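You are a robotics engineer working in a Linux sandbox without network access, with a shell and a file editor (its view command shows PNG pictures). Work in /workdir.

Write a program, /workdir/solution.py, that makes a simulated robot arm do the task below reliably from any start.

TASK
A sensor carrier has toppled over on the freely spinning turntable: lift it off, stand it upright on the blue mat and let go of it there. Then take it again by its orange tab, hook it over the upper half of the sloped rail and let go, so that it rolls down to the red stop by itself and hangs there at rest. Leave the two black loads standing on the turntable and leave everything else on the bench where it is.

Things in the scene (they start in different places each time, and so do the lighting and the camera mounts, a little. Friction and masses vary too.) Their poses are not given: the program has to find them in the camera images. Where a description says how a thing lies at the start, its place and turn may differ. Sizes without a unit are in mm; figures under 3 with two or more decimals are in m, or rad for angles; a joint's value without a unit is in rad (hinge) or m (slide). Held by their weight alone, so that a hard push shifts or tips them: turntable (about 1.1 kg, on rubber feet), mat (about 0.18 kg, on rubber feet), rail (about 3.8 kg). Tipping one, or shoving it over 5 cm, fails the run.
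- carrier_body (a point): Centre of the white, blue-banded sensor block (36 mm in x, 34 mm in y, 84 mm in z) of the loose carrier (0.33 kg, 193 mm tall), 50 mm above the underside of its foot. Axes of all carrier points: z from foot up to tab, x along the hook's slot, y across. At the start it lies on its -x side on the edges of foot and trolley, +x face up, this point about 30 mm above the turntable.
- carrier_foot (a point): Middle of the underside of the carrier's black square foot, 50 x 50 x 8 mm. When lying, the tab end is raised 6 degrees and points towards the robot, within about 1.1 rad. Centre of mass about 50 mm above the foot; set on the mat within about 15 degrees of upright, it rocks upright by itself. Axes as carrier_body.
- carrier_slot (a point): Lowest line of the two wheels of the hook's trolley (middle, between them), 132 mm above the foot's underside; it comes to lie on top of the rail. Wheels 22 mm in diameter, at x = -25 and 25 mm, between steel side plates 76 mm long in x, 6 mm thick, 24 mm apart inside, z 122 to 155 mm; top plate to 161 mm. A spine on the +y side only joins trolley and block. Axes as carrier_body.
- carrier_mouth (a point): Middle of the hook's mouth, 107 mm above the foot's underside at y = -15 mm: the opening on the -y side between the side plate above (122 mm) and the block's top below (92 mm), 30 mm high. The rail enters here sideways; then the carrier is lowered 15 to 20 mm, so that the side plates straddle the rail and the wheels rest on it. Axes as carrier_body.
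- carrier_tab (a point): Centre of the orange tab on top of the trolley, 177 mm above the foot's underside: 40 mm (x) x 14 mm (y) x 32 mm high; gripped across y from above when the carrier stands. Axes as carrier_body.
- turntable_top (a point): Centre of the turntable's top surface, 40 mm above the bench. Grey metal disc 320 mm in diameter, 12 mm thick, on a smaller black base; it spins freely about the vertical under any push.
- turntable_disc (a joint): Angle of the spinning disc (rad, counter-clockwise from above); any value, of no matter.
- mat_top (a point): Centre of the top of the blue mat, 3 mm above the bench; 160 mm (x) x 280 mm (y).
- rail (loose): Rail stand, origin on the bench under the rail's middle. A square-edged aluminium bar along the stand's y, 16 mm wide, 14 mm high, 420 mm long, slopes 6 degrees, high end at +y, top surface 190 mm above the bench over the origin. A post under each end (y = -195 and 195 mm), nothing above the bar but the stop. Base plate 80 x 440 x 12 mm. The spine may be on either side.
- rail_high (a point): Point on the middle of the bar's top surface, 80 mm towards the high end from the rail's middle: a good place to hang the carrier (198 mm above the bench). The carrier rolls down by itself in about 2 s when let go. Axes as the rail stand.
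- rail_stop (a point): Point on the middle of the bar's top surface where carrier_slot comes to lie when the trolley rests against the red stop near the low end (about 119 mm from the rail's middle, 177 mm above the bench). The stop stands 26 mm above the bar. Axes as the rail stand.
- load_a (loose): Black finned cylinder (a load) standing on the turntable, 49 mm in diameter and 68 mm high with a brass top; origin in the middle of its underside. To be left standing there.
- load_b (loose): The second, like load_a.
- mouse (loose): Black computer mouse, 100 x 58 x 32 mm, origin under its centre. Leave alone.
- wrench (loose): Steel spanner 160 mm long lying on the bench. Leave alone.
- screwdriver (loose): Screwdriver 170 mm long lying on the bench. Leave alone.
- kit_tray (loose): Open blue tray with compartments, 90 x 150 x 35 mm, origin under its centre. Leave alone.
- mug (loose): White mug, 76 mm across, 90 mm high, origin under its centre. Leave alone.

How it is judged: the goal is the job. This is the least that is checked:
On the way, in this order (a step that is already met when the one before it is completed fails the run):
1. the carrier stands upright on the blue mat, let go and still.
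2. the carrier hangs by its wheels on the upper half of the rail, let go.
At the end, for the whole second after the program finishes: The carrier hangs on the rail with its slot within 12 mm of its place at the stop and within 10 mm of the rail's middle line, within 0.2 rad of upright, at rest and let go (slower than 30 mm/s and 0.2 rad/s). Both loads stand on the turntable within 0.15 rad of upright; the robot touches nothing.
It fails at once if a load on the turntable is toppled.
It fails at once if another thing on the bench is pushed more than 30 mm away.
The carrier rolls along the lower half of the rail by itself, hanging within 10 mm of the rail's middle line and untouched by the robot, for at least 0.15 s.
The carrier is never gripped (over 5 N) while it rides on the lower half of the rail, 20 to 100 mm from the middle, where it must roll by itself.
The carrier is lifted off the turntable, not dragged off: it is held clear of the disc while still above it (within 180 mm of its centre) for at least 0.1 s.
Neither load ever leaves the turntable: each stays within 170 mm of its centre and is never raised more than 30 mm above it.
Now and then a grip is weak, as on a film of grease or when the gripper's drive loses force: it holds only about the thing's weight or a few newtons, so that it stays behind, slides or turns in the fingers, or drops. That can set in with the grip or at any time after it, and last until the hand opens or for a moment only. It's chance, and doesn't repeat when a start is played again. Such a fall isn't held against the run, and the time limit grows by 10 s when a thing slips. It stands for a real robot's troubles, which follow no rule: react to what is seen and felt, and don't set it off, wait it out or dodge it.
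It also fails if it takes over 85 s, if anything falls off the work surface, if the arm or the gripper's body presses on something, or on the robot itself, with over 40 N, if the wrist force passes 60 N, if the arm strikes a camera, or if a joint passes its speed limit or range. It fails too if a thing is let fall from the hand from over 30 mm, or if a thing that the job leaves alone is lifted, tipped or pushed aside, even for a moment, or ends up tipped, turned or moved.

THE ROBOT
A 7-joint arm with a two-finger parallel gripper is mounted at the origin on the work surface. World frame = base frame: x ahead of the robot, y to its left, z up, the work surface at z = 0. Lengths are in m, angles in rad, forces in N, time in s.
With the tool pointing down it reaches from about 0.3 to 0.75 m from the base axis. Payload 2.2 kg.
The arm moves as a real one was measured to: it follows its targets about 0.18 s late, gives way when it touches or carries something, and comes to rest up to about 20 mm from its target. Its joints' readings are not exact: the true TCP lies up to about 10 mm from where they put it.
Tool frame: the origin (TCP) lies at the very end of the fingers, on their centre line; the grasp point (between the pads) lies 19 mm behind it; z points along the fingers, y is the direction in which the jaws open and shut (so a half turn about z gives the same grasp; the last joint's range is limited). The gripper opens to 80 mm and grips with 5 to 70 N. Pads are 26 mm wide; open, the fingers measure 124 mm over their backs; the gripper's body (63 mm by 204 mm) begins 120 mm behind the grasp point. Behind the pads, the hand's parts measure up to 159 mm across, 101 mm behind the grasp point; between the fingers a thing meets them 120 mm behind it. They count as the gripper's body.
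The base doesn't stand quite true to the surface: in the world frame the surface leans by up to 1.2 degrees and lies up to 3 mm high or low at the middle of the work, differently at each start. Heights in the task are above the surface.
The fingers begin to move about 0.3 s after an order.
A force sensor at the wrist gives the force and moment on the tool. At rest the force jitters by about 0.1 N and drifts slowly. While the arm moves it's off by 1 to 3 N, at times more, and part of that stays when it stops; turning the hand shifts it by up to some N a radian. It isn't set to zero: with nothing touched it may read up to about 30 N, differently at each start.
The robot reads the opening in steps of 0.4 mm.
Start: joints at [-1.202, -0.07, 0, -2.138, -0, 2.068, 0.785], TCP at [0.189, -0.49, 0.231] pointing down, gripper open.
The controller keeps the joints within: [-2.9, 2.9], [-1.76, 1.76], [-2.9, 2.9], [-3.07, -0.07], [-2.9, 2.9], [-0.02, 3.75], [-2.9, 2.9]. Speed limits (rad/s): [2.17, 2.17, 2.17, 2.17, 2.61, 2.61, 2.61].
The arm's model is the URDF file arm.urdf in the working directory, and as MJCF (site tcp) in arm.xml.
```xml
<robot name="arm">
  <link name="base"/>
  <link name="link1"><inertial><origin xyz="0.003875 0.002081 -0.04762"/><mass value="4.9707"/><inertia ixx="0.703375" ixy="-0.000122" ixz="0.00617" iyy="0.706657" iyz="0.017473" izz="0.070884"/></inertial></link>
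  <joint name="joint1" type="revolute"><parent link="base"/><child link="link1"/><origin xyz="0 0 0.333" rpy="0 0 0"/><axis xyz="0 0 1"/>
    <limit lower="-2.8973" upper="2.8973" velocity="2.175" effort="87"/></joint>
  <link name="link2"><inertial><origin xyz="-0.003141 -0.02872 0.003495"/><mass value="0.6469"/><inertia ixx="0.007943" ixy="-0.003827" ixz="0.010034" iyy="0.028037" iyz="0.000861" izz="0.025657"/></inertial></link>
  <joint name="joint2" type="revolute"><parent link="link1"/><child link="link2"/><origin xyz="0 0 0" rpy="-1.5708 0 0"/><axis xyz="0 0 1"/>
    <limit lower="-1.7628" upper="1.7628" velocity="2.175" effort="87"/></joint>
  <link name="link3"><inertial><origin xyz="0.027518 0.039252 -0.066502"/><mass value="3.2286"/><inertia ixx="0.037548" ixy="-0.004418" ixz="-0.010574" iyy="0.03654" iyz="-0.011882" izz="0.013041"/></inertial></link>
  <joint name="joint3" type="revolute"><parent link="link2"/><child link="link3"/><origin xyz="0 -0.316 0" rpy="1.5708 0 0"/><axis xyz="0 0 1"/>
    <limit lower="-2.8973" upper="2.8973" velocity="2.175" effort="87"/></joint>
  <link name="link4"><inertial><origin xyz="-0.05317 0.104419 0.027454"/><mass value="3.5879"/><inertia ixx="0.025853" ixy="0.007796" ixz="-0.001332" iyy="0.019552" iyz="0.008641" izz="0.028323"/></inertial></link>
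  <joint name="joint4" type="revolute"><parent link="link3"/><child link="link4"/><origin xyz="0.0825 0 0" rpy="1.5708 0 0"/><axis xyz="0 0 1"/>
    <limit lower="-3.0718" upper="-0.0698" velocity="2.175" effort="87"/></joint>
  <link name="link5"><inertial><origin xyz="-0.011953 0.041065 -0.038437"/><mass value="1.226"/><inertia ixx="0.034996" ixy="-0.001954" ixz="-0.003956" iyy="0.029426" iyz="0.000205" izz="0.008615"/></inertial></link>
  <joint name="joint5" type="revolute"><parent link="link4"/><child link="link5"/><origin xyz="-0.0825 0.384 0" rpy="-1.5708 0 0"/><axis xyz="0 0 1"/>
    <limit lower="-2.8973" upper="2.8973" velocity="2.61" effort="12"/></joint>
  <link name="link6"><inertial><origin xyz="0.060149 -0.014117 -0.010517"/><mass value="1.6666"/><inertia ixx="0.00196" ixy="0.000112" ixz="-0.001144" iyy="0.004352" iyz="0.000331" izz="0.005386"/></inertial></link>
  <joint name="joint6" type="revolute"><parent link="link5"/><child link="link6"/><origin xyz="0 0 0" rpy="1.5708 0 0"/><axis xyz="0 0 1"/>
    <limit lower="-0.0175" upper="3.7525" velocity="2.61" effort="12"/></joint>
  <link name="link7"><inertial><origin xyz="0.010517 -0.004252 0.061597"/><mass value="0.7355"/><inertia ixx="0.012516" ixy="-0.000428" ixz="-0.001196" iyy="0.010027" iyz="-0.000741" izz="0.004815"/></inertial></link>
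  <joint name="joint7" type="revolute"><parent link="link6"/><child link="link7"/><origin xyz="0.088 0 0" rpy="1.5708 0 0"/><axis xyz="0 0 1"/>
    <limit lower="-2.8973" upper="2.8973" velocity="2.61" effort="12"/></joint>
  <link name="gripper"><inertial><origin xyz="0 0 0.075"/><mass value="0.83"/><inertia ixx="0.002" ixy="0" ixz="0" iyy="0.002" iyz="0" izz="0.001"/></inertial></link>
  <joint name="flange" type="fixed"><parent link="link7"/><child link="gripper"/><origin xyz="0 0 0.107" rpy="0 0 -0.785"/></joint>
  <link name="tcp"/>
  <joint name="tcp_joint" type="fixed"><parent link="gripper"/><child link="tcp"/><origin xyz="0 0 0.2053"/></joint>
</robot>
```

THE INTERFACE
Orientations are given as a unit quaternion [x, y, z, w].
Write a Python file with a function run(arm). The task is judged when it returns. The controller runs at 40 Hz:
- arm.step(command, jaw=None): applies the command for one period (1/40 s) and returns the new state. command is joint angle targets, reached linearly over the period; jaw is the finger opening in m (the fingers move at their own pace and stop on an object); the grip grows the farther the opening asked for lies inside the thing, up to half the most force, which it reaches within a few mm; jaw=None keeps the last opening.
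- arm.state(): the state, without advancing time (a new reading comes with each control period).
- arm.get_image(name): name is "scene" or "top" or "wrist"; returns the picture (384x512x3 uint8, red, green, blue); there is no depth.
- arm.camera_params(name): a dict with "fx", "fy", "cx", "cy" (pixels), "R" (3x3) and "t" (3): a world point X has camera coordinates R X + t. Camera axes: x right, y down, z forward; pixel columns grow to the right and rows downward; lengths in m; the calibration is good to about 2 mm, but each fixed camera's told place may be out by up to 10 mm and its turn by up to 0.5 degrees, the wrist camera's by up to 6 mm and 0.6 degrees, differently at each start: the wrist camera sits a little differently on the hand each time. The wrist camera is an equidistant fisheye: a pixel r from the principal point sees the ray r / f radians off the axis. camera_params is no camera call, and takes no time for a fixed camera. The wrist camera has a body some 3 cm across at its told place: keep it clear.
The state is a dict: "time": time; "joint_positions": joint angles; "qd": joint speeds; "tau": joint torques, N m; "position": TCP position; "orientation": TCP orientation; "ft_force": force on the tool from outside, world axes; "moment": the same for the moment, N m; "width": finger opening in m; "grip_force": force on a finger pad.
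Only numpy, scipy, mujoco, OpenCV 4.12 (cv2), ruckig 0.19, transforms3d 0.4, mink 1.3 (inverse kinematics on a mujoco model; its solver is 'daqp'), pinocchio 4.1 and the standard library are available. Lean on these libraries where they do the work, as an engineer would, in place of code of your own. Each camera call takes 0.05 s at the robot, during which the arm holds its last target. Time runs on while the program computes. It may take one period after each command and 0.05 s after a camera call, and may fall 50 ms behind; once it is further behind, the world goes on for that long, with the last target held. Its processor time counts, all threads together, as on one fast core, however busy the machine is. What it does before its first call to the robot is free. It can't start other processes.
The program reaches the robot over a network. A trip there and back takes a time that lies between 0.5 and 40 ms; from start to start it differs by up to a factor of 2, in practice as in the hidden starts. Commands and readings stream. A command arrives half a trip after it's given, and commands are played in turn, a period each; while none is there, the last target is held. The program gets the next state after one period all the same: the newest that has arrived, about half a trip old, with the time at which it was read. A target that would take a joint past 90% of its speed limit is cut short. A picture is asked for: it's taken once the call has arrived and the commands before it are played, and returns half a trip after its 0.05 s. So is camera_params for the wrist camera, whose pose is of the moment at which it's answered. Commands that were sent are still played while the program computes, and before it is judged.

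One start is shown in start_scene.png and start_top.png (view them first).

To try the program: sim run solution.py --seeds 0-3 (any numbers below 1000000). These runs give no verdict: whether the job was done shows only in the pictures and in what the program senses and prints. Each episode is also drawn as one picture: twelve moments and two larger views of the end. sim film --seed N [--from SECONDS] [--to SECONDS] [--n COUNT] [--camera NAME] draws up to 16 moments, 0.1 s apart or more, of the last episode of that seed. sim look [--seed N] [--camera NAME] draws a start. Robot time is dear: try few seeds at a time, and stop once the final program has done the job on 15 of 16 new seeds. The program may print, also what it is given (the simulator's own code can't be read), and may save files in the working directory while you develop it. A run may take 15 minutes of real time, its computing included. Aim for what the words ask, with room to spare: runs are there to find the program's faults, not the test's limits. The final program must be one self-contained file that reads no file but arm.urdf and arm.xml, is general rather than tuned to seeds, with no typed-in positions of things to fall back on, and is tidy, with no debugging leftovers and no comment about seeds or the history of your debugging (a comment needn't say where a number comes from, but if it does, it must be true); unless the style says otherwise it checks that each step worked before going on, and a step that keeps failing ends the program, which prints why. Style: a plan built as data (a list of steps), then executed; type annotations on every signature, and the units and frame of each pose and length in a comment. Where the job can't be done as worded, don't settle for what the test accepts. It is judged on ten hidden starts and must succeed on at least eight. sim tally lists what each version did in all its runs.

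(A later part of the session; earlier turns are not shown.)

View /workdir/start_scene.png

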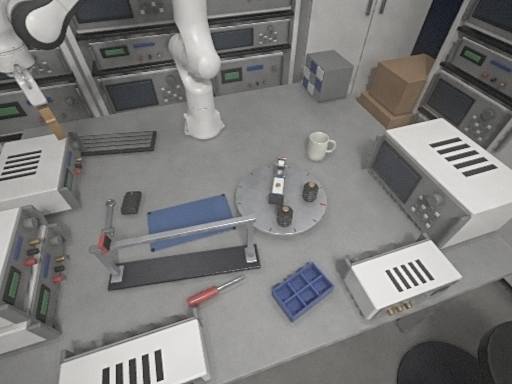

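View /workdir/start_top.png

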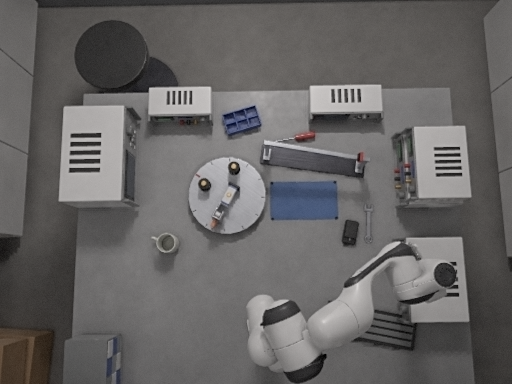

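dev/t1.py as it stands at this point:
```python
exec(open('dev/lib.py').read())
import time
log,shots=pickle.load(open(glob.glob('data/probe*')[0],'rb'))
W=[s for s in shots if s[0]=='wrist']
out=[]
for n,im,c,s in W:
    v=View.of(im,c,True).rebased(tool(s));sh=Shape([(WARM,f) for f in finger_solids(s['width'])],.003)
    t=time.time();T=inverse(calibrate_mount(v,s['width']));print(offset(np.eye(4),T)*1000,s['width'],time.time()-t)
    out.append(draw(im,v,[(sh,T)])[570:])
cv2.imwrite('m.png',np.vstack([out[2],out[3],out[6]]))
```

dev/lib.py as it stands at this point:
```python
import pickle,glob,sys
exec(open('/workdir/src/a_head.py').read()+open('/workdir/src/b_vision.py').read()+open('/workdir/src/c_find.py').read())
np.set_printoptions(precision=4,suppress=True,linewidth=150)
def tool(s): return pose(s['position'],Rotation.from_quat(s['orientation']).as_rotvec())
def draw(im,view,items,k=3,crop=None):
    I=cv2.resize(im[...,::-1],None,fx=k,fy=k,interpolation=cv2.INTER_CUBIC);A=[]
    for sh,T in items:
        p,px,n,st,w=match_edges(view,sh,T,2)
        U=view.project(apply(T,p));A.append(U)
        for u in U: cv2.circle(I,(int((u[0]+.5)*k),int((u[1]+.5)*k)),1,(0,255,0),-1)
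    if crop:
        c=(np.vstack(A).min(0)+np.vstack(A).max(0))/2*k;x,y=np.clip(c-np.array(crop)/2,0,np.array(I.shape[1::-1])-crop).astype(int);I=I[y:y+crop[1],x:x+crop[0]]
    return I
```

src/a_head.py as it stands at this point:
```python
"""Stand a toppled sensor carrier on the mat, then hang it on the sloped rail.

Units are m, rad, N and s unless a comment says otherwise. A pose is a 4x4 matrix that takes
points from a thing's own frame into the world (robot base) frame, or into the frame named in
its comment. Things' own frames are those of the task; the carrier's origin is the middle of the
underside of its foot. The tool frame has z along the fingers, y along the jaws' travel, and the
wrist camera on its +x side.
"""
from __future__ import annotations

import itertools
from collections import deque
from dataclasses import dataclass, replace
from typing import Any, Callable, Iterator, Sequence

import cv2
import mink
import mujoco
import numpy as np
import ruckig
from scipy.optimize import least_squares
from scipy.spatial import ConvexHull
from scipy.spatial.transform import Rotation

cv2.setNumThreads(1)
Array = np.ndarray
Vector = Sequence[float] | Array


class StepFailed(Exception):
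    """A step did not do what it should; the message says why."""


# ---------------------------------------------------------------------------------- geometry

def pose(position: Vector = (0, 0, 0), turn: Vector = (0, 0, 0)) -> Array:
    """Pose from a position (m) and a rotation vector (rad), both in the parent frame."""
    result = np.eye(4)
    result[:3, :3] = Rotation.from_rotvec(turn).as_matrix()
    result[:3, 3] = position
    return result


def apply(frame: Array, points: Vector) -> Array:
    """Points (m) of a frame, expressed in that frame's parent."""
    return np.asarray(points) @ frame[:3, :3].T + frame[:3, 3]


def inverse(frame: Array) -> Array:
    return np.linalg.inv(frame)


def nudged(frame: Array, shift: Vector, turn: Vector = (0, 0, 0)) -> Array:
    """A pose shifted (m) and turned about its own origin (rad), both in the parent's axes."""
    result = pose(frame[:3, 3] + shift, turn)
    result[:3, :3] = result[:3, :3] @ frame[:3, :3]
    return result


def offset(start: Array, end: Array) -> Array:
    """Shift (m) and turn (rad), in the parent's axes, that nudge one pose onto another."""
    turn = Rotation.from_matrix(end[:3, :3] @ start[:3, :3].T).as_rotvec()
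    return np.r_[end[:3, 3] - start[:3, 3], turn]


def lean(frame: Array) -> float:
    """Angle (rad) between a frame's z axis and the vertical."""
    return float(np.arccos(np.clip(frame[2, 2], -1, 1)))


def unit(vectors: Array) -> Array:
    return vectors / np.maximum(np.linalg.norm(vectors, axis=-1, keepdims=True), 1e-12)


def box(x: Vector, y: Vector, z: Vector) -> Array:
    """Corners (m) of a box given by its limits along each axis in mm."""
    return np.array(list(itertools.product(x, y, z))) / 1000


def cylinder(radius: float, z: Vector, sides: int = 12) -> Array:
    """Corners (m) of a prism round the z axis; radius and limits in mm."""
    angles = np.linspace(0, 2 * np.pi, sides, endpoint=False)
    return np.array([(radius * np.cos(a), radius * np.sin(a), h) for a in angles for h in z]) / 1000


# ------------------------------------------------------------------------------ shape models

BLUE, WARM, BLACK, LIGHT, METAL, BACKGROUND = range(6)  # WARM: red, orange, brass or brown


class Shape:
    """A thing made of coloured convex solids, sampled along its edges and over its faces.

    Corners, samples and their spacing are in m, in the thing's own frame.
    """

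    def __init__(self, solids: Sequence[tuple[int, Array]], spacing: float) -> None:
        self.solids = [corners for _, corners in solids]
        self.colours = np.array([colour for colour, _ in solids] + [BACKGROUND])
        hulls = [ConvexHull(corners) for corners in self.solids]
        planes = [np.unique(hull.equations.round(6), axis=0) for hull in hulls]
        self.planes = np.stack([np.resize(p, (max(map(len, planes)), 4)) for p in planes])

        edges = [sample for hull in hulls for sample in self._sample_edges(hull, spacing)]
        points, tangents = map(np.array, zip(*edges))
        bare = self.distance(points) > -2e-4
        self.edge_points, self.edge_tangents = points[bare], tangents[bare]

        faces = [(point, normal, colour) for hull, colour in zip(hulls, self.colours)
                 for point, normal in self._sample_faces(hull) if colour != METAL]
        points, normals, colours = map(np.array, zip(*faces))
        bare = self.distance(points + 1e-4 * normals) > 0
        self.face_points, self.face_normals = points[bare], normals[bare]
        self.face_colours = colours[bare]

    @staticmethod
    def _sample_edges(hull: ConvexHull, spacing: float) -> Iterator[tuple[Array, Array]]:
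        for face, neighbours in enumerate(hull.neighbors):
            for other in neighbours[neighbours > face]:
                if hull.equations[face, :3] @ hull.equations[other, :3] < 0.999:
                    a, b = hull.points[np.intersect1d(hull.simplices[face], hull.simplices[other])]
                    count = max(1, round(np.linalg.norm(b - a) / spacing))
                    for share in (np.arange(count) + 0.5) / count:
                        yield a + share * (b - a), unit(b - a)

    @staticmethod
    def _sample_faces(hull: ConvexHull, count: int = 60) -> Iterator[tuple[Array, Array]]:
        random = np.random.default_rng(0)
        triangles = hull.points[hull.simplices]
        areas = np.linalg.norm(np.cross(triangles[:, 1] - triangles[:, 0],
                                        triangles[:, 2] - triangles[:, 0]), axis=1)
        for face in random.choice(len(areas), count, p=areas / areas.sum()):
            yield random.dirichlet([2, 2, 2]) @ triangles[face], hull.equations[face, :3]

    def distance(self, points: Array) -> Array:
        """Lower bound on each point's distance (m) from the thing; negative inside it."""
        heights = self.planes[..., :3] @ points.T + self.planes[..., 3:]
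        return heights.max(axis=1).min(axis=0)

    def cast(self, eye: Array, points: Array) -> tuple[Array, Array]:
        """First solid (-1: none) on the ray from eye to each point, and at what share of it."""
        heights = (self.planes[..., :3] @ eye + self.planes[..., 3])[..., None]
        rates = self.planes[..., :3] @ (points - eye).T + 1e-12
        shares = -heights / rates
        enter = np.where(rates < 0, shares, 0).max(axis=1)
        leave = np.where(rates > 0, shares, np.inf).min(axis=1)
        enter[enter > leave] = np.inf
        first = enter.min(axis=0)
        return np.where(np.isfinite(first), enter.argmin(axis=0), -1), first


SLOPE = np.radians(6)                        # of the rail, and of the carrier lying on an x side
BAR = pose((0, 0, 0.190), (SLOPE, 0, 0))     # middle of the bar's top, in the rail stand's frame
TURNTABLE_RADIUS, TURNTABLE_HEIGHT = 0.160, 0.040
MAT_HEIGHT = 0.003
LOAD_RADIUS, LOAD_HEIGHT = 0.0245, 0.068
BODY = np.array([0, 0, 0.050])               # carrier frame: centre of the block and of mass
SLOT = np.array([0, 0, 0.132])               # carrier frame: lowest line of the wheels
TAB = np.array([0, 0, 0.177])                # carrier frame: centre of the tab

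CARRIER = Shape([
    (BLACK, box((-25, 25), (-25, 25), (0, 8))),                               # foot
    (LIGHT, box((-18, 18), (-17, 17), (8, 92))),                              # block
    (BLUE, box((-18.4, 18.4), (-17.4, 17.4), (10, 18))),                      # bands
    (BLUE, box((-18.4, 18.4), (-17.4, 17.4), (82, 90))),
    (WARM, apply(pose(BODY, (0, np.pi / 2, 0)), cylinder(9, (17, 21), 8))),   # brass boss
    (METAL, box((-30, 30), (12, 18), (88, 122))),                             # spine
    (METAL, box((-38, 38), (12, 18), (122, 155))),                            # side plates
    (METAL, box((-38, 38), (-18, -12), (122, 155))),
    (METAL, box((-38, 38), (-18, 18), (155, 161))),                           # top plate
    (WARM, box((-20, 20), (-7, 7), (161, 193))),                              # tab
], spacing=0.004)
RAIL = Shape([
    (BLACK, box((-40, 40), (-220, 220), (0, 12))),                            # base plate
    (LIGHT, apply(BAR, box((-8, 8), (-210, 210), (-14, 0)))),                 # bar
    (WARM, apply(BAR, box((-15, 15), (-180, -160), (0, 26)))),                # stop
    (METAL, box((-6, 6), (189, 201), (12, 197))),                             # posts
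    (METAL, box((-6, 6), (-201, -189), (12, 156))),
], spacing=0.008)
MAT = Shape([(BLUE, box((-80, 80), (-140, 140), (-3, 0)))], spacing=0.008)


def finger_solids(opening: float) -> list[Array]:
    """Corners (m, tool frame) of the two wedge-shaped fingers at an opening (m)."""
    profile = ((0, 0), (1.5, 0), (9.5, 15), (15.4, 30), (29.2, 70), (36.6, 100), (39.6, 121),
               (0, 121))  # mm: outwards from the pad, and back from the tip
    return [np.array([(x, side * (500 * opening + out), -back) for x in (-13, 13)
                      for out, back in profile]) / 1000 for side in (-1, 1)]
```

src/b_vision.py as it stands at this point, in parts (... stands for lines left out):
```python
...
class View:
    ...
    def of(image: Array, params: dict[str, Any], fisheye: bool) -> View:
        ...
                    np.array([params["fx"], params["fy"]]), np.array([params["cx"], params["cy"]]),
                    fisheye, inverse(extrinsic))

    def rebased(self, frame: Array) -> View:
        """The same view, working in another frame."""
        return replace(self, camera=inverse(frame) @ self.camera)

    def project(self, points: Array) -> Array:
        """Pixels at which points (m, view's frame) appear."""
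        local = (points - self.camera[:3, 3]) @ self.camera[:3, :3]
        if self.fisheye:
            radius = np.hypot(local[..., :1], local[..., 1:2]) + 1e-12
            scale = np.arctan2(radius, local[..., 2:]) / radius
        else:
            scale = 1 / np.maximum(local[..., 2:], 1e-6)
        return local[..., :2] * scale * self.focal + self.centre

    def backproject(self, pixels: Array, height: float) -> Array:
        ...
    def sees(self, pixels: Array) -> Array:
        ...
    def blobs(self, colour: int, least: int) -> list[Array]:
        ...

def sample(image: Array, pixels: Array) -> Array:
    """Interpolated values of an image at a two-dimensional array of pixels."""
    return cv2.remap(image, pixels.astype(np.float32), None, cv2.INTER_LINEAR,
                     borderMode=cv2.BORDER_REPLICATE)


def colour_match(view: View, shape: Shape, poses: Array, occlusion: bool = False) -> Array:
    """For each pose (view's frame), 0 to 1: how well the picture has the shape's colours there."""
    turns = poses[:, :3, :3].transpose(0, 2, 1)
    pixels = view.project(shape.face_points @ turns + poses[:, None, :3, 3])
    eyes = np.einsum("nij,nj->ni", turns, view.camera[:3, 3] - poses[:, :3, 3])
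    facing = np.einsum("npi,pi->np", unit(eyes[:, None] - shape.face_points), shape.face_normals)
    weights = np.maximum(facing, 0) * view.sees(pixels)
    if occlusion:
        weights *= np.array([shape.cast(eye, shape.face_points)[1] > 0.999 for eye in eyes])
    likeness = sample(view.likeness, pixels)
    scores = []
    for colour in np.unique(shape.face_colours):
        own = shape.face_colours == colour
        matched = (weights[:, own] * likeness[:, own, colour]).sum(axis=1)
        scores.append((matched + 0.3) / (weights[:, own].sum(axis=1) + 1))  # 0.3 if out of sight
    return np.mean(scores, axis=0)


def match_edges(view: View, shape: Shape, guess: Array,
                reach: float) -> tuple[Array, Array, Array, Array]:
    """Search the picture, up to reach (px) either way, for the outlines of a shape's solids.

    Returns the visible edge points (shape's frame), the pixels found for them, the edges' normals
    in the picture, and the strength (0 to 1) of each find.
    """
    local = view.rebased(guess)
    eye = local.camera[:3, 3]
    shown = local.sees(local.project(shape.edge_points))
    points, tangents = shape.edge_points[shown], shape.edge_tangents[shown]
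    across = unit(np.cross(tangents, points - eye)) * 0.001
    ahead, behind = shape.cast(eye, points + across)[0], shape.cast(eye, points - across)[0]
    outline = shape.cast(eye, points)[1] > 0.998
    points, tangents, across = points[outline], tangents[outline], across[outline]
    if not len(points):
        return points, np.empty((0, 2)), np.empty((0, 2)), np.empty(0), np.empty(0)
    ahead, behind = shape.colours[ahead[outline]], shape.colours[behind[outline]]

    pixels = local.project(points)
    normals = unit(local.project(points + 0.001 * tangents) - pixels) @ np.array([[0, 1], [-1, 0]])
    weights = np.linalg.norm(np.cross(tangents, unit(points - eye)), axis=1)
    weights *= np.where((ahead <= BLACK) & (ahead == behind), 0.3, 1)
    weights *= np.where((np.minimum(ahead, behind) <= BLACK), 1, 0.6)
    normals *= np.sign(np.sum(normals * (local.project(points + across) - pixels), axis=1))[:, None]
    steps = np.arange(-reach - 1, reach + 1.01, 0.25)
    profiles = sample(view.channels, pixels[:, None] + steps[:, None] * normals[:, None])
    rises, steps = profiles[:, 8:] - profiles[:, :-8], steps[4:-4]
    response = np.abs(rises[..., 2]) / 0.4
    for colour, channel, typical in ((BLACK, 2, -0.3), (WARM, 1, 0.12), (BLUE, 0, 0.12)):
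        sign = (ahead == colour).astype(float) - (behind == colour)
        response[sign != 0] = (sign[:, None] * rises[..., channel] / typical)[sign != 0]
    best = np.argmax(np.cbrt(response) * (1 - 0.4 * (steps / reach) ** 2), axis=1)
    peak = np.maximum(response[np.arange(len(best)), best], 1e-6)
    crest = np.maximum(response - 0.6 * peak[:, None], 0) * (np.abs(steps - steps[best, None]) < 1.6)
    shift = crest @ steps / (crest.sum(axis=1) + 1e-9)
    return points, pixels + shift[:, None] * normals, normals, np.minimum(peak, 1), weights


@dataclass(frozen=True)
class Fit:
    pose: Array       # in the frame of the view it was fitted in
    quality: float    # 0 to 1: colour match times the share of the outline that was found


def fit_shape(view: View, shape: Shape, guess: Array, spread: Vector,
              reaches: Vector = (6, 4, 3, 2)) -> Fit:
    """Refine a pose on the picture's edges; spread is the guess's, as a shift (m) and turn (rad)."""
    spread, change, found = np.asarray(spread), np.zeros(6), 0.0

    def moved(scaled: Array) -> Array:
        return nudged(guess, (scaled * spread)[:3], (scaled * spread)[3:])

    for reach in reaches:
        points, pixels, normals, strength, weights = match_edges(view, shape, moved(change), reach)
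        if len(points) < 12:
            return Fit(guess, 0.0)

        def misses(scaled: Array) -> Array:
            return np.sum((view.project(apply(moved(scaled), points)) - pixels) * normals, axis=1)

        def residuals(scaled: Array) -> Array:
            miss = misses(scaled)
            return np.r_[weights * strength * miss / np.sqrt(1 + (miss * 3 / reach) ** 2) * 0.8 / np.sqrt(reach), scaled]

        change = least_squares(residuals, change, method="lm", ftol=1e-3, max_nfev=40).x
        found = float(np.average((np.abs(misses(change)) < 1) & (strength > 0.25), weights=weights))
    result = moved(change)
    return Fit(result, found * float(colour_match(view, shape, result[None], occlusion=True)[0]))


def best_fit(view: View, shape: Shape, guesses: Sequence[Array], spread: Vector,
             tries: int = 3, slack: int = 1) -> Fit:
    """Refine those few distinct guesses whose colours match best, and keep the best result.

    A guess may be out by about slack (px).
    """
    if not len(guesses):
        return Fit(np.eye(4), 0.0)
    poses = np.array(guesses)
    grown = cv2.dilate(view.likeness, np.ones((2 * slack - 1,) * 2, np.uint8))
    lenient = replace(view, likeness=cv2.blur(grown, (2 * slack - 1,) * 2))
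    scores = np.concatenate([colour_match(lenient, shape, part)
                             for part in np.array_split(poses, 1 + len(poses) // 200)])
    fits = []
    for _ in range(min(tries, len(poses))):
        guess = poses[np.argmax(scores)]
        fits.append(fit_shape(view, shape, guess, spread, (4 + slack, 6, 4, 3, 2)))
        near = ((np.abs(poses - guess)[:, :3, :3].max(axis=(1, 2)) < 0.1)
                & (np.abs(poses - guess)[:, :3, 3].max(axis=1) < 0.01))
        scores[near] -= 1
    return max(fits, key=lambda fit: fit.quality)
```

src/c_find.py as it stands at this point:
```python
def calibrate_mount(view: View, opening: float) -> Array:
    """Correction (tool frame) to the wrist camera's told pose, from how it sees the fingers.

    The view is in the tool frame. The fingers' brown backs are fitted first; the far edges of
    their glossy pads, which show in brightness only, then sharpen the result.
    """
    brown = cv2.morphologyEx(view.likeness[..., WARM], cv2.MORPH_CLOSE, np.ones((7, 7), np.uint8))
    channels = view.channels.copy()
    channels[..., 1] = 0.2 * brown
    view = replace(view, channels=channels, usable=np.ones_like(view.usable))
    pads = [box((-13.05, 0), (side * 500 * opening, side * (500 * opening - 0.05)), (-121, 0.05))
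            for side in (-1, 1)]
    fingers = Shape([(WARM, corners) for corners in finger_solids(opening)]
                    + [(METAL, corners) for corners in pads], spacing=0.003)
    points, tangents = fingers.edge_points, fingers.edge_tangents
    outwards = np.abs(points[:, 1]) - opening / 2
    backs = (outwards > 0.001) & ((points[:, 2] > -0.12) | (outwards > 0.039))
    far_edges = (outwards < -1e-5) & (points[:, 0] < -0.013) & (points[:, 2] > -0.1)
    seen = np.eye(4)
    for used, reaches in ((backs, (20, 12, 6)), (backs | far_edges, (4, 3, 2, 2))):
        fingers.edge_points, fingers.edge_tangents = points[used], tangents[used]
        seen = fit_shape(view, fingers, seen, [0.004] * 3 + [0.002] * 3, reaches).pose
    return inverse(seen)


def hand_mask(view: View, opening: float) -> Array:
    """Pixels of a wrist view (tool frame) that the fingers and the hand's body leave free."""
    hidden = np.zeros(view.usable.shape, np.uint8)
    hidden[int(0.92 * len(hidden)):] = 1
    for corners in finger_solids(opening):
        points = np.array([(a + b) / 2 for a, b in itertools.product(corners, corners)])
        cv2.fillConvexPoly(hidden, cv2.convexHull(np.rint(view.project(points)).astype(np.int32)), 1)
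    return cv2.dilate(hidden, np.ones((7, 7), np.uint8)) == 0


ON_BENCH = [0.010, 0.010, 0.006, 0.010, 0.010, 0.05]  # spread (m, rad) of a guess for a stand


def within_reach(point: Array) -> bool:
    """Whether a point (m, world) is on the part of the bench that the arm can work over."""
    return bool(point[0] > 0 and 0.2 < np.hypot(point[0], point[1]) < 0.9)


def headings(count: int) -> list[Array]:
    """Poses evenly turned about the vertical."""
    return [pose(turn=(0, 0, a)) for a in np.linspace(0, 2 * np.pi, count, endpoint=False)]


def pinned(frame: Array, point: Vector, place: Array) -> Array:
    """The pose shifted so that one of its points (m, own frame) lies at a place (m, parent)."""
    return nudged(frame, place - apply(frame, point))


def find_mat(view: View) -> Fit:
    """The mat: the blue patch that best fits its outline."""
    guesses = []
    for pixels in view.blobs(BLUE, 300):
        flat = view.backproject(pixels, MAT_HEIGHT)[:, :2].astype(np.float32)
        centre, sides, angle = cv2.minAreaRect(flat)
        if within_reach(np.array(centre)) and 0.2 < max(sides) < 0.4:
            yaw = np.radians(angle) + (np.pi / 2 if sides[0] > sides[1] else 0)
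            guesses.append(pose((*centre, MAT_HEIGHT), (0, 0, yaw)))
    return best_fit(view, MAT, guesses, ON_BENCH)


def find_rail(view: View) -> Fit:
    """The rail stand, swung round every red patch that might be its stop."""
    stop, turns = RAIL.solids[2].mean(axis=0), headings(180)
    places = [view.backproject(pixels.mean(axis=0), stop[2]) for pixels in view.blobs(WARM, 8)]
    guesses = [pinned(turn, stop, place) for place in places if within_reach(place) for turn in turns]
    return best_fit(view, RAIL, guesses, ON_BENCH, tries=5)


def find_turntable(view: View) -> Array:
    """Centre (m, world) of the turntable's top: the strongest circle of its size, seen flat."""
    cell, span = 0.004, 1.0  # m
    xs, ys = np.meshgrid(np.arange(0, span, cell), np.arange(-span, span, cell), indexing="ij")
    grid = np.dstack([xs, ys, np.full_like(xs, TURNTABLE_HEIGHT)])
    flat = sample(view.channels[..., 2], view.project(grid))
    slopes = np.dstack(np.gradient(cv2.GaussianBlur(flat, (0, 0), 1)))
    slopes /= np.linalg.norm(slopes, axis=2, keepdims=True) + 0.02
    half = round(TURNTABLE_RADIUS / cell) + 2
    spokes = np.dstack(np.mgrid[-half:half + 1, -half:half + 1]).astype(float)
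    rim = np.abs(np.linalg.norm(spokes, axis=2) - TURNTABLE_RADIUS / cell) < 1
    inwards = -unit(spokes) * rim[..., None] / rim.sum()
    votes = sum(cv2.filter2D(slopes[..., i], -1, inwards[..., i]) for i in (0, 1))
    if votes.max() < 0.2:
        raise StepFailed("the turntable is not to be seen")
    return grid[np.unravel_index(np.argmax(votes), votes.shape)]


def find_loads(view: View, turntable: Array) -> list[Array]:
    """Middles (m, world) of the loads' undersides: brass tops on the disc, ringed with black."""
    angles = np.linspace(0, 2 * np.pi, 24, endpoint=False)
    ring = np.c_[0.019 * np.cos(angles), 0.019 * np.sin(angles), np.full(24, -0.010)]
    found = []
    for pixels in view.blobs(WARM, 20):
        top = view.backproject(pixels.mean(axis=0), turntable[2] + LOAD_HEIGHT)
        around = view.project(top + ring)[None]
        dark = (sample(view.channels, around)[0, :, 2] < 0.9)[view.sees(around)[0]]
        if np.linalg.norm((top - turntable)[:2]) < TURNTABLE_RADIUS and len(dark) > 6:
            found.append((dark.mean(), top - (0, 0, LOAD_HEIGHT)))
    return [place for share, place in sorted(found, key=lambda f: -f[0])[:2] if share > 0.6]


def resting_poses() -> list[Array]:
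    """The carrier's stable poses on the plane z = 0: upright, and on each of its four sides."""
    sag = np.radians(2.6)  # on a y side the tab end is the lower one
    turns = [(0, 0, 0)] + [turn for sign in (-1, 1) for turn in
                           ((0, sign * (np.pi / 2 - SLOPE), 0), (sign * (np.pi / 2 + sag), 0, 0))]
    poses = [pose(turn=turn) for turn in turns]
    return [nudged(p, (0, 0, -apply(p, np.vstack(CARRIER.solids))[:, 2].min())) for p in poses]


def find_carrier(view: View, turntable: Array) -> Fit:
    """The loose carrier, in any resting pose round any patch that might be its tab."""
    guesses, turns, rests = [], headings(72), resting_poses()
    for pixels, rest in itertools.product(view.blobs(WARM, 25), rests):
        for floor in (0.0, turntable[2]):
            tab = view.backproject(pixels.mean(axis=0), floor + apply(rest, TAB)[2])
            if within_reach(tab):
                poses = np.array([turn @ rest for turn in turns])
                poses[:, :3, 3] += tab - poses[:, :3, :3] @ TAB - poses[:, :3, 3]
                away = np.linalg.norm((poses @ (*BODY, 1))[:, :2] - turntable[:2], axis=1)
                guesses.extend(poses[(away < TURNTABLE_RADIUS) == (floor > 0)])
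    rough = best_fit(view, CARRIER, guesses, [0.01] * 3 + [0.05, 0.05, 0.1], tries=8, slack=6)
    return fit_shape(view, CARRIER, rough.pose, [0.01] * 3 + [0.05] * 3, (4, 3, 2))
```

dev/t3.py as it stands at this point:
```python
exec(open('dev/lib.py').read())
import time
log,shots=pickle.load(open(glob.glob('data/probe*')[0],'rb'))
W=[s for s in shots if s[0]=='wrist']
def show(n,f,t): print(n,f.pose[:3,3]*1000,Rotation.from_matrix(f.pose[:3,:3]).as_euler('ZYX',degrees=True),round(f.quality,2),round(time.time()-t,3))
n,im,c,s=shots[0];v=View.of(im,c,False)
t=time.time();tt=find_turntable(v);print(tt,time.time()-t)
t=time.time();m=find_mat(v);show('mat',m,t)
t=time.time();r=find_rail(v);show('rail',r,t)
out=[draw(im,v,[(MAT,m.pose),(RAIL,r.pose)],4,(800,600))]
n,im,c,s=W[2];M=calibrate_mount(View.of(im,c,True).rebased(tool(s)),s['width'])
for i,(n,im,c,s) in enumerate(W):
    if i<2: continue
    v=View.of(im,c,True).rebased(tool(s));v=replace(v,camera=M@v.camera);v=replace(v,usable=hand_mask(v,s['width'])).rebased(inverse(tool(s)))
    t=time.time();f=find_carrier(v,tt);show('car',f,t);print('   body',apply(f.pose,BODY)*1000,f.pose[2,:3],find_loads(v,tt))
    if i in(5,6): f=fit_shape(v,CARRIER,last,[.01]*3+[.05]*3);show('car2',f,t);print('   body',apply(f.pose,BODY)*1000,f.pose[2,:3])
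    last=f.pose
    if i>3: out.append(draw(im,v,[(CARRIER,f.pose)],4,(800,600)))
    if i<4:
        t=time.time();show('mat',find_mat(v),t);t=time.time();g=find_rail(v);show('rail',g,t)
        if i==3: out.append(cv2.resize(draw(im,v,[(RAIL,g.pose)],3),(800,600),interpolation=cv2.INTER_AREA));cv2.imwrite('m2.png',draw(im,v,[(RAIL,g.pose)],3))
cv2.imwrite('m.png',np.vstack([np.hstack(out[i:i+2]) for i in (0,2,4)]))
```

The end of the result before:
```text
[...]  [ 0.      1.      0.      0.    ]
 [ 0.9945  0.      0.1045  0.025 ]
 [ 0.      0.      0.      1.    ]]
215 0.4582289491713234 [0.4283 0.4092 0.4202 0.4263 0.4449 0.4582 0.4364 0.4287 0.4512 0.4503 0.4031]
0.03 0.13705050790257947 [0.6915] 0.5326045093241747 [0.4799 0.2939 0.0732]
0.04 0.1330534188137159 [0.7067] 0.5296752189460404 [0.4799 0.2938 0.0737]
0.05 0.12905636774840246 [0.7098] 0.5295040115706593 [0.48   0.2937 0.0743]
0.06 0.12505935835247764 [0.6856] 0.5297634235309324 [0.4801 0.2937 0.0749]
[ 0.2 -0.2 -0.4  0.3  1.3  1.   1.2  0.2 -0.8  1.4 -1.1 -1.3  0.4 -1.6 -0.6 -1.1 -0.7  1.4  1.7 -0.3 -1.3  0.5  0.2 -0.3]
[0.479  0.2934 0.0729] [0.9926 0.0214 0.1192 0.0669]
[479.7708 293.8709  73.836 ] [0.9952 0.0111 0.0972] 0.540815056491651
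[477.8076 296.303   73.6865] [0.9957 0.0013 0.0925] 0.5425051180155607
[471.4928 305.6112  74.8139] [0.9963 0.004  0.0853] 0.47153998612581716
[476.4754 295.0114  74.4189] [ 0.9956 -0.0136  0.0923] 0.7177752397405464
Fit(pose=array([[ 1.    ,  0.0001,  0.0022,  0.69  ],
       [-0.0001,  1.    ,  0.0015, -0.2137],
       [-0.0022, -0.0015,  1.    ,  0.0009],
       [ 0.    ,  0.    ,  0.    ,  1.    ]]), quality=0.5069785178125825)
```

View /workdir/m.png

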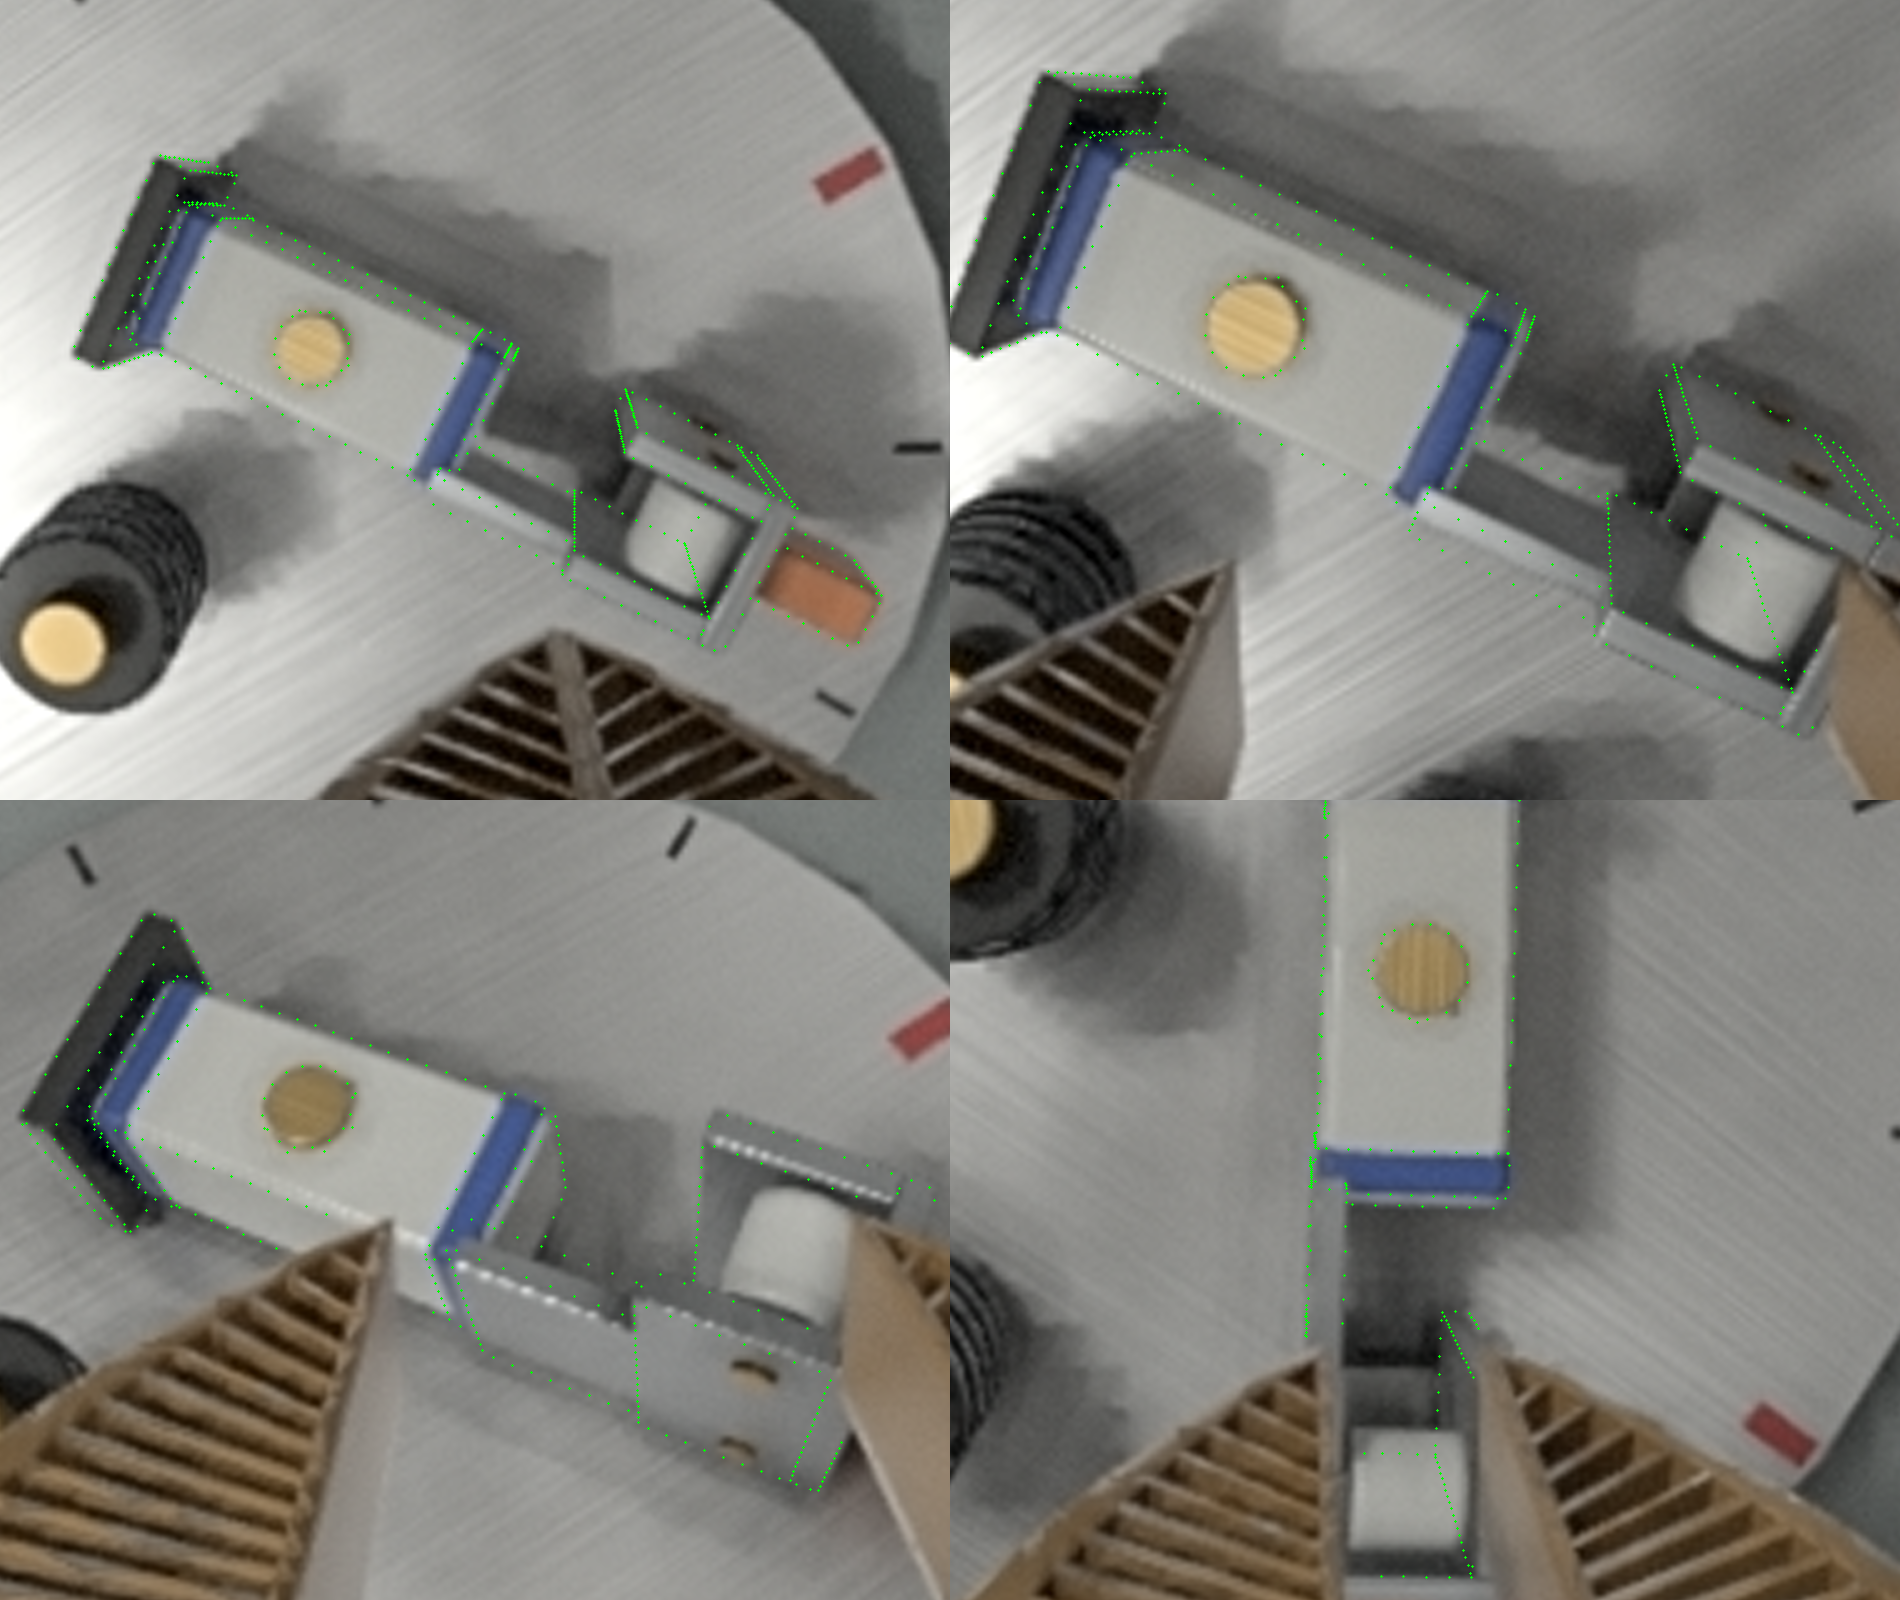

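```bash
cd /workdir; cat >> dev/t4.py <<'E'
v=wv(4);f=fit_shape(v,CARRIER,T0,[.01]*3+[.03]*3);print(apply(f.pose,TAB),tab,v.project(apply(f.pose,TAB)),colour_match(v,CARRIER,f.pose[None]),sc[58:72]);print(f.pose,G[65])
g=find_carrier(v,np.array([.444,.28,.04]));print(g)
E
python dev/t4.py | tail -16
```

```text
Fit(pose=array([[ 1.    ,  0.0001,  0.0022,  0.69  ],
       [-0.0001,  1.    ,  0.0015, -0.2137],
       [-0.0022, -0.0015,  1.    ,  0.0009],
       [ 0.    ,  0.    ,  0.    ,  1.    ]]), quality=0.5069785178125825)
[0.4278 0.1786 0.0852] [0.4211 0.1707 0.0835] [316.5872 203.0669] [0.7103] [0.21   0.209  0.2721 0.3245 0.3522 0.3696 0.3281 0.3373 0.3223 0.3046 0.2681 0.2449 0.2405 0.2649]
[[ 0.0361 -0.9109 -0.411   0.5006]
 [ 0.081   0.4126 -0.9073  0.3392]
 [ 0.9961 -0.0005  0.0887  0.0695]
 [ 0.      0.      0.      1.    ]] [[ 0.0442 -0.9063 -0.4203  0.4955]
 [ 0.0947  0.4226 -0.9013  0.3302]
 [ 0.9945  0.      0.1045  0.065 ]
 [ 0.      0.      0.      1.    ]]
Fit(pose=array([[-0.034 ,  0.9103, -0.4126,  0.5007],
       [-0.0755, -0.414 , -0.9071,  0.3392],
       [-0.9966,  0.0003,  0.0828,  0.0702],
       [ 0.    ,  0.    ,  0.    ,  1.    ]]), quality=0.5479689286975172)
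```

```bash
cd /workdir; python - <<'E'
s=open('src/a_head.py').read()
s=s.replace('''        faces = [(point, normal, colour) for hull, colour in zip(hulls, self.colours)
                 for point, normal in self._sample_faces(hull) if colour != METAL]
        points, normals, colours = map(np.array, zip(*faces))
        bare = self.distance(points + 1e-4 * normals) > 0
        self.face_points, self.face_normals = points[bare], normals[bare]
        self.face_colours = colours[bare]
''','''        faces = [(point, normal, index) for index, hull in enumerate(hulls)
                 for point, normal in self._sample_faces(hull) if self.colours[index] != METAL]
        points, normals, owners = map(np.array, zip(*faces))
        bare = self.distance(points + 1e-4 * normals) > 0
        self.face_points, self.face_normals = points[bare], normals[bare]
        self.face_owners = owners[bare]
''')
s=s.replace("(METAL, box((-30, 30), (12, 18), (88, 122))), ","(METAL, box((-28, 28), (11.5, 17), (88, 122))),")
s=s.replace('''    (WARM, box((-20, 20), (-7, 7), (161, 193))),                              # tab
''','''    (WARM, box((-20, 20), (-7, 7), (161, 193))),                              # tab
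    *[(METAL, apply(pose((x, 0, 0.143), (np.pi / 2, 0, 0)), cylinder(11, (-10, 10), 8)))
      for x in (-0.025, 0.025)],                                              # wheels
''')
s=s.replace("(WARM, apply(BAR, box((-15, 15), (-180, -160), (0, 26)))),                # stop","(WARM, apply(BAR, box((-17, 17), (-175, -163), (0, 26)))),                # stop\n    (BLACK, apply(BAR, box((-16, 16), (-163, -157), (1, 25)))),               # its buffer")
open('src/a_head.py','w').write(s)

s=open('src/b_vision.py').read()
i=s.index('def colour_match')
s=s[:i]+'''def colour_match(view: View, shape: Shape, poses: Array, occlusion: bool = False) -> Array:
    """For each pose (view's frame), 0 to 1: how well the picture has the shape's colours there."""
    turns = poses[:, :3, :3].transpose(0, 2, 1)
    pixels = view.project(shape.face_points @ turns + poses[:, None, :3, 3])
    eyes = np.einsum("nij,nj->ni", turns, view.camera[:3, 3] - poses[:, :3, 3])
    facing = np.einsum("npi,pi->np", unit(eyes[:, None] - shape.face_points), shape.face_normals)
    weights = np.maximum(facing, 0)
    if occlusion:
        weights *= np.array([shape.cast(eye, shape.face_points)[1] > 0.999 for eye in eyes])
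    likeness = sample(view.likeness, pixels)[:, np.arange(pixels.shape[1]),
                                             shape.colours[shape.face_owners]]
    seen = view.sees(pixels)
    likeness, weights = np.where(seen, likeness, 0), weights * np.where(seen, 1, 0.05)
    owned = np.eye(len(shape.solids))[shape.face_owners]
    shown, matched = weights @ owned, (weights * likeness) @ owned
    return (matched / (shown + 2)).sum(axis=1) / (1e-9 + (shown / (shown + 2)).sum(axis=1))


def match_edges(view: View, shape: Shape, guess: Array,
                reach: float) -> tuple[Array, Array, Array, Array, Array]:
    """Search the picture, up to reach (px) either way, for a shape's edges.

    Returns the visible edge points (shape's frame), the pixels found for them, the edges' normals
    in the picture, the strength (0 to 1) of each find, and how much each point should count.
    """
    local = view.rebased(guess)
    eye = local.camera[:3, 3]
    shown = local.sees(local.project(shape.edge_points))
    shown &= shape.cast(eye, shape.edge_points)[1] > 0.998
    points, tangents = shape.edge_points[shown], shape.edge_tangents[shown]
    if not len(points):
        return points, np.empty((0, 2)), np.empty((0, 2)), np.empty(0), np.empty(0)
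    across = np.cross(tangents, unit(points - eye))
    weights, across = np.linalg.norm(across, axis=1), 0.001 * unit(across)
    ahead, behind = (shape.colours[shape.cast(eye, points + side * across)[0]] for side in (1, -1))
    weights *= np.where(np.minimum(ahead, behind) > BLACK, 0.6, np.where(ahead == behind, 0.3, 1))

    pixels = local.project(points)
    normals = unit(local.project(points + 0.001 * tangents) - pixels) @ np.array([[0, 1], [-1, 0]])
    normals *= np.sign(np.sum(normals * (local.project(points + across) - pixels), axis=1))[:, None]
    steps = np.arange(-reach - 1, reach + 1.01, 0.25)
    profiles = sample(view.channels, pixels[:, None] + steps[:, None] * normals[:, None])
    rises, steps = profiles[:, 8:] - profiles[:, :-8], steps[4:-4]
    response = np.abs(rises[..., 2]) / 0.4
    for colour, channel, typical in ((BLACK, 2, -0.3), (WARM, 1, 0.12), (BLUE, 0, 0.12)):
        sign = (ahead == colour).astype(float) - (behind == colour)
        response[sign != 0] = (sign[:, None] * rises[..., channel] / typical)[sign != 0]
    best = np.argmax(np.cbrt(response) * (1 - 0.4 * (steps / reach) ** 2), axis=1)
    peak = np.maximum(response[np.arange(len(best)), best], 1e-6)
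    crest = np.maximum(response - 0.6 * peak[:, None], 0) * (np.abs(steps - steps[best, None]) < 1.6)
    shift = crest @ steps / (crest.sum(axis=1) + 1e-9)
    return points, pixels + shift[:, None] * normals, normals, np.minimum(peak, 1), weights


@dataclass(frozen=True)
class Spread:
    """How far a guessed pose may be out, as standard deviations along the view frame's axes."""
    shift: Vector                # m
    turn: Vector                 # rad
    pivot: Vector = (0, 0, 0)    # m, in the thing's own frame: the point it would turn about

    def move(self, guess: Array, amounts: Array) -> Array:
        """The guess moved by so many (..., 6) standard deviations."""
        turns = Rotation.from_rotvec(amounts[..., 3:] * self.turn).as_matrix() @ guess[:3, :3]
        poses = np.broadcast_to(guess, (*amounts.shape[:-1], 4, 4)).copy()
        poses[..., :3, :3] = turns
        poses[..., :3, 3] = (apply(guess, self.pivot) + amounts[..., :3] * self.shift
                             - turns @ self.pivot)
        return poses


@dataclass(frozen=True)
class Fit:
    pose: Array       # in the frame of the view it was fitted in
    quality: float    # 0 to 1: colour match times the share of the edges that was found


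def fit_edges(view: View, shape: Shape, guess: Array, spread: Spread, start: Array | None = None,
              reaches: Vector = (6, 4, 3, 2, 2)) -> Fit:
    """Refine a guessed pose on the picture's edges, optionally from a start (see Spread.move)."""
    change, found = np.zeros(6) if start is None else start, 0.0
    for reach in reaches:
        points, pixels, normals, strength, weights = match_edges(
            view, shape, spread.move(guess, change), reach)
        if len(points) < 12:
            return Fit(guess, 0.0)

        def misses(amounts: Array) -> Array:
            placed = apply(spread.move(guess, amounts), points)
            return np.sum((view.project(placed) - pixels) * normals, axis=1)

        def residuals(amounts: Array) -> Array:
            miss = misses(amounts)
            return np.r_[weights * strength * miss / np.sqrt(1.5 * reach + 14 * miss ** 2 / reach),
                         amounts]

        change = least_squares(residuals, change, method="lm", ftol=1e-3, max_nfev=40).x
        hits = np.minimum(2.5 * strength, 1) * np.exp(-misses(change) ** 2)
        found = float(np.average(hits, weights=weights))
    result = spread.move(guess, change)
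    return Fit(result, found * float(colour_match(view, shape, result[None], occlusion=True)[0]))


def track(view: View, shape: Shape, guess: Array, spread: Spread) -> Fit:
    """Fit a shape near a guess: from the guess itself, and from where its colours match best."""
    random, centre = np.random.default_rng(0), np.zeros(6)
    for scale, slack in ((1.2, 3), (0.5, 2), (0.25, 1)):
        amounts = centre + scale * random.standard_normal((120, 6))
        scores = colour_match(view.lenient(slack), shape, spread.move(guess, amounts))
        centre = amounts[np.argsort(0.003 * np.sum(amounts ** 2, axis=1) - scores)[:4]].mean(axis=0)
    return max((fit_edges(view, shape, guess, spread, start) for start in (None, centre)),
               key=lambda fit: fit.quality)


def search(view: View, shape: Shape, guesses: Sequence[Array], spread: Spread, tries: int,
           slack: int) -> Fit:
    """Best fit from the few distinct guesses whose colours match best within slack (px)."""
    if not len(guesses):
        return Fit(np.eye(4), 0.0)
    poses, lenient = np.array(guesses), view.lenient(slack)
    scores = np.concatenate([colour_match(lenient, shape, part)
                             for part in np.array_split(poses, 1 + len(poses) // 200)])
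    fits = []
    for _ in range(min(tries, len(poses))):
        guess = poses[np.argmax(scores)]
        fits.append(track(view, shape, guess, spread))
        apart = np.abs(poses - guess)
        scores[(apart[:, :3, :3].max(axis=(1, 2)) < 0.2) & (apart[:, :3, 3].max(axis=1) < 0.04)] -= 1
    return max(fits, key=lambda fit: fit.quality)


'''
s=s.replace('''    def project(self''','''    def lenient(self, slack: int) -> View:
        """The same view with its colour patches grown by about slack (px)."""
        size = (2 * slack - 1,) * 2
        return replace(self, likeness=cv2.blur(cv2.dilate(self.likeness, np.ones(size)), size))

    def project(self''')
open('src/b_vision.py','w').write(s)

s=open('src/c_find.py').read()
s=s.replace("seen = fit_shape(view, fingers, seen, [0.004] * 3 + [0.002] * 3, reaches).pose","seen = fit_edges(view, fingers, seen, Spread([0.004] * 3, [0.002] * 3), None, reaches).pose")
s=s.replace("ON_BENCH = [0.010, 0.010, 0.006, 0.010, 0.010, 0.05]  # spread (m, rad) of a guess for a stand","ON_BENCH = Spread((0.010, 0.010, 0.006), (0.012, 0.012, 0.025))  # of the mat or the rail stand\nAT_REST = Spread((0.008, 0.008, 0.005), (0.03, 0.03, 0.05), SLOT)  # of the loose carrier")
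s=s.replace("best_fit(view, MAT, guesses, ON_BENCH)","search(view, MAT, guesses, ON_BENCH, tries=2, slack=1)")
s=s.replace("best_fit(view, RAIL, guesses, ON_BENCH, tries=5)","search(view, RAIL, guesses, ON_BENCH, tries=3, slack=2)")
i=s.index("    rough = best_fit")
s=s[:i]+"    return search(view, CARRIER, guesses, AT_REST, tries=6, slack=6)\n\n\n"
s=s.replace("poses[:, :3, 3] += tab - poses[:, :3, :3] @ TAB - poses[:, :3, 3]","poses[:, :3, 3] = tab - poses[:, :3, :3] @ shown")
s=s.replace("floor + apply(rest, TAB)[2]","floor + apply(rest, shown)[2]")
s=s.replace("    guesses, turns, rests = [], headings(72), resting_poses()\n","    guesses, turns, rests = [], headings(60), resting_poses()\n    shown = TAB + (0, 0, 0.005)  # the trolley tends to hide the tab's root\n")
open('src/c_find.py','w').write(s)
s=open('dev/t3.py').read()
s=s.replace("fit_shape(v,CARRIER,last,[.01]*3+[.05]*3)","track(v,CARRIER,last,AT_REST)")
s=s.replace("    last=f.pose","    last=f.pose;print('   twin',track(v,CARRIER,last@pose(turn=(0,0,np.pi)),AT_REST).quality)")
s=s.replace("t=time.time();g=find_rail(v)","t=time.time();g=track(v,RAIL,r.pose,ON_BENCH)")
open('dev/t3.py','w').write(s)
E
python dev/t3.py; python dev/t1.py
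```

```text
[0.444 0.296 0.04 ] 0.03383469581604004
mat [ 518.231  -199.3454    0.7333] [179.6049  -0.1081  -0.0241] 0.93 0.053
rail [ 693.6344 -198.0744    0.6333] [-0.3857  0.0757  0.0278] 0.51 0.237
car [492.2642 336.5669  59.4582] [ 65.9176 -83.4724   0.2867] 0.35 0.616
   body [472.2227 291.1133  65.1422] [0.9935 0.0006 0.1137] [array([0.4131, 0.3306, 0.04  ])]
   twin 0.343321119378887
mat [ 511.8351 -215.2318    2.5464] [179.6187  -0.005    0.0999] 0.93 0.041
rail [ 688.2209 -209.4317    0.247 ] [0.0349 0.1965 0.0373] 0.47 0.071
car [494.0525 335.0877  60.9115] [-114.91     83.4868   -0.6346] 0.43 0.646
   body [473.6322 289.8013  66.5827] [-0.9935 -0.0013  0.1134] [array([0.3512, 0.2483, 0.04  ]), array([0.4193, 0.3317, 0.04  ])]
   twin 0.4161305455942101
mat [ 513.5081 -215.077     3.8945] [179.5799   0.0574   0.1646] 0.9 0.04
rail [ 689.9855 -207.7069    3.4885] [-0.0372  0.0712 -0.1656] 0.61 0.063
car [500.5005 339.175   69.1682] [-113.4546   84.77      0.9234] 0.55 0.575
   body [479.9456 293.8239  73.7253] [-0.9958  0.0015  0.0911] [array([0.4148, 0.3511, 0.04  ])]
   twin 0.5402406716453495
car [463.5611 344.4517  63.2653] [109.0631 -83.6876  -1.237 ] 0.11 0.533
   body [478.7686 297.1387  68.7615] [ 0.9939 -0.0024  0.1099] [array([0.3475, 0.2626, 0.04  ])]
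car2 [498.3081 341.6004  69.6315] [-112.5539   84.8515    1.6676] 0.47 0.612
   body [477.8722 296.1883  74.1165] [-0.996   0.0026  0.0897]
   twin 0.49821105745864136
car [288.5107 253.5291  65.2116] [-41.5037   0.0181 -92.6205] 0.18 0.597
   body [321.6089 290.9361  62.9256] [-0.0003 -0.999  -0.0457] [array([0.4047, 0.3657, 0.04  ]), array([0.3431, 0.2694, 0.04  ])]
car2 [491.0319 351.4772  70.6102] [-112.1772   85.175     0.6265] 0.47 0.704
   body [471.72   305.5493  74.8156] [-0.9965  0.0009  0.0841]
   twin 0.4004383215488691
car [453.5762 102.3381  26.25  ] [ 65.6224   0.0321 -92.5355] 0.22 0.559
   body [408.078  122.9542  24.0381] [-0.0006 -0.999  -0.0442] [array([0.4114, 0.3522, 0.04  ]), array([0.345 , 0.2612, 0.04  ])]
   twin 0.12020987955931758
[-3.8697  2.3591 -2.3602  0.4173 -0.1479 -0.4064] 0.080608 0.05252218246459961
[-2.6973  2.2968 -2.4128  0.1573 -0.1682 -0.1003] 0.080608 0.03757905960083008
[-3.4103  3.1789 -2.7732  0.374  -0.1381 -0.4288] 0.080608 0.042908668518066406
[-3.2494  2.7138 -1.6088  0.099   0.0876 -0.0606] 0.040128 0.03462862968444824
[-3.1973  2.7635 -1.6871 -0.0627 -0.0012  0.08  ] 0.000352 0.033591270446777344
[-3.1367  2.6075 -2.1747  0.409  -0.0694 -0.4993] 0.079904 0.03622603416442871
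[-2.6854  2.7167 -2.3756  0.214   0.1118 -0.2196] 0.05984 0.034554243087768555
[-2.908   2.6745 -1.9114  0.0617 -0.0262  0.0234] 0.020064 0.03519129753112793
```

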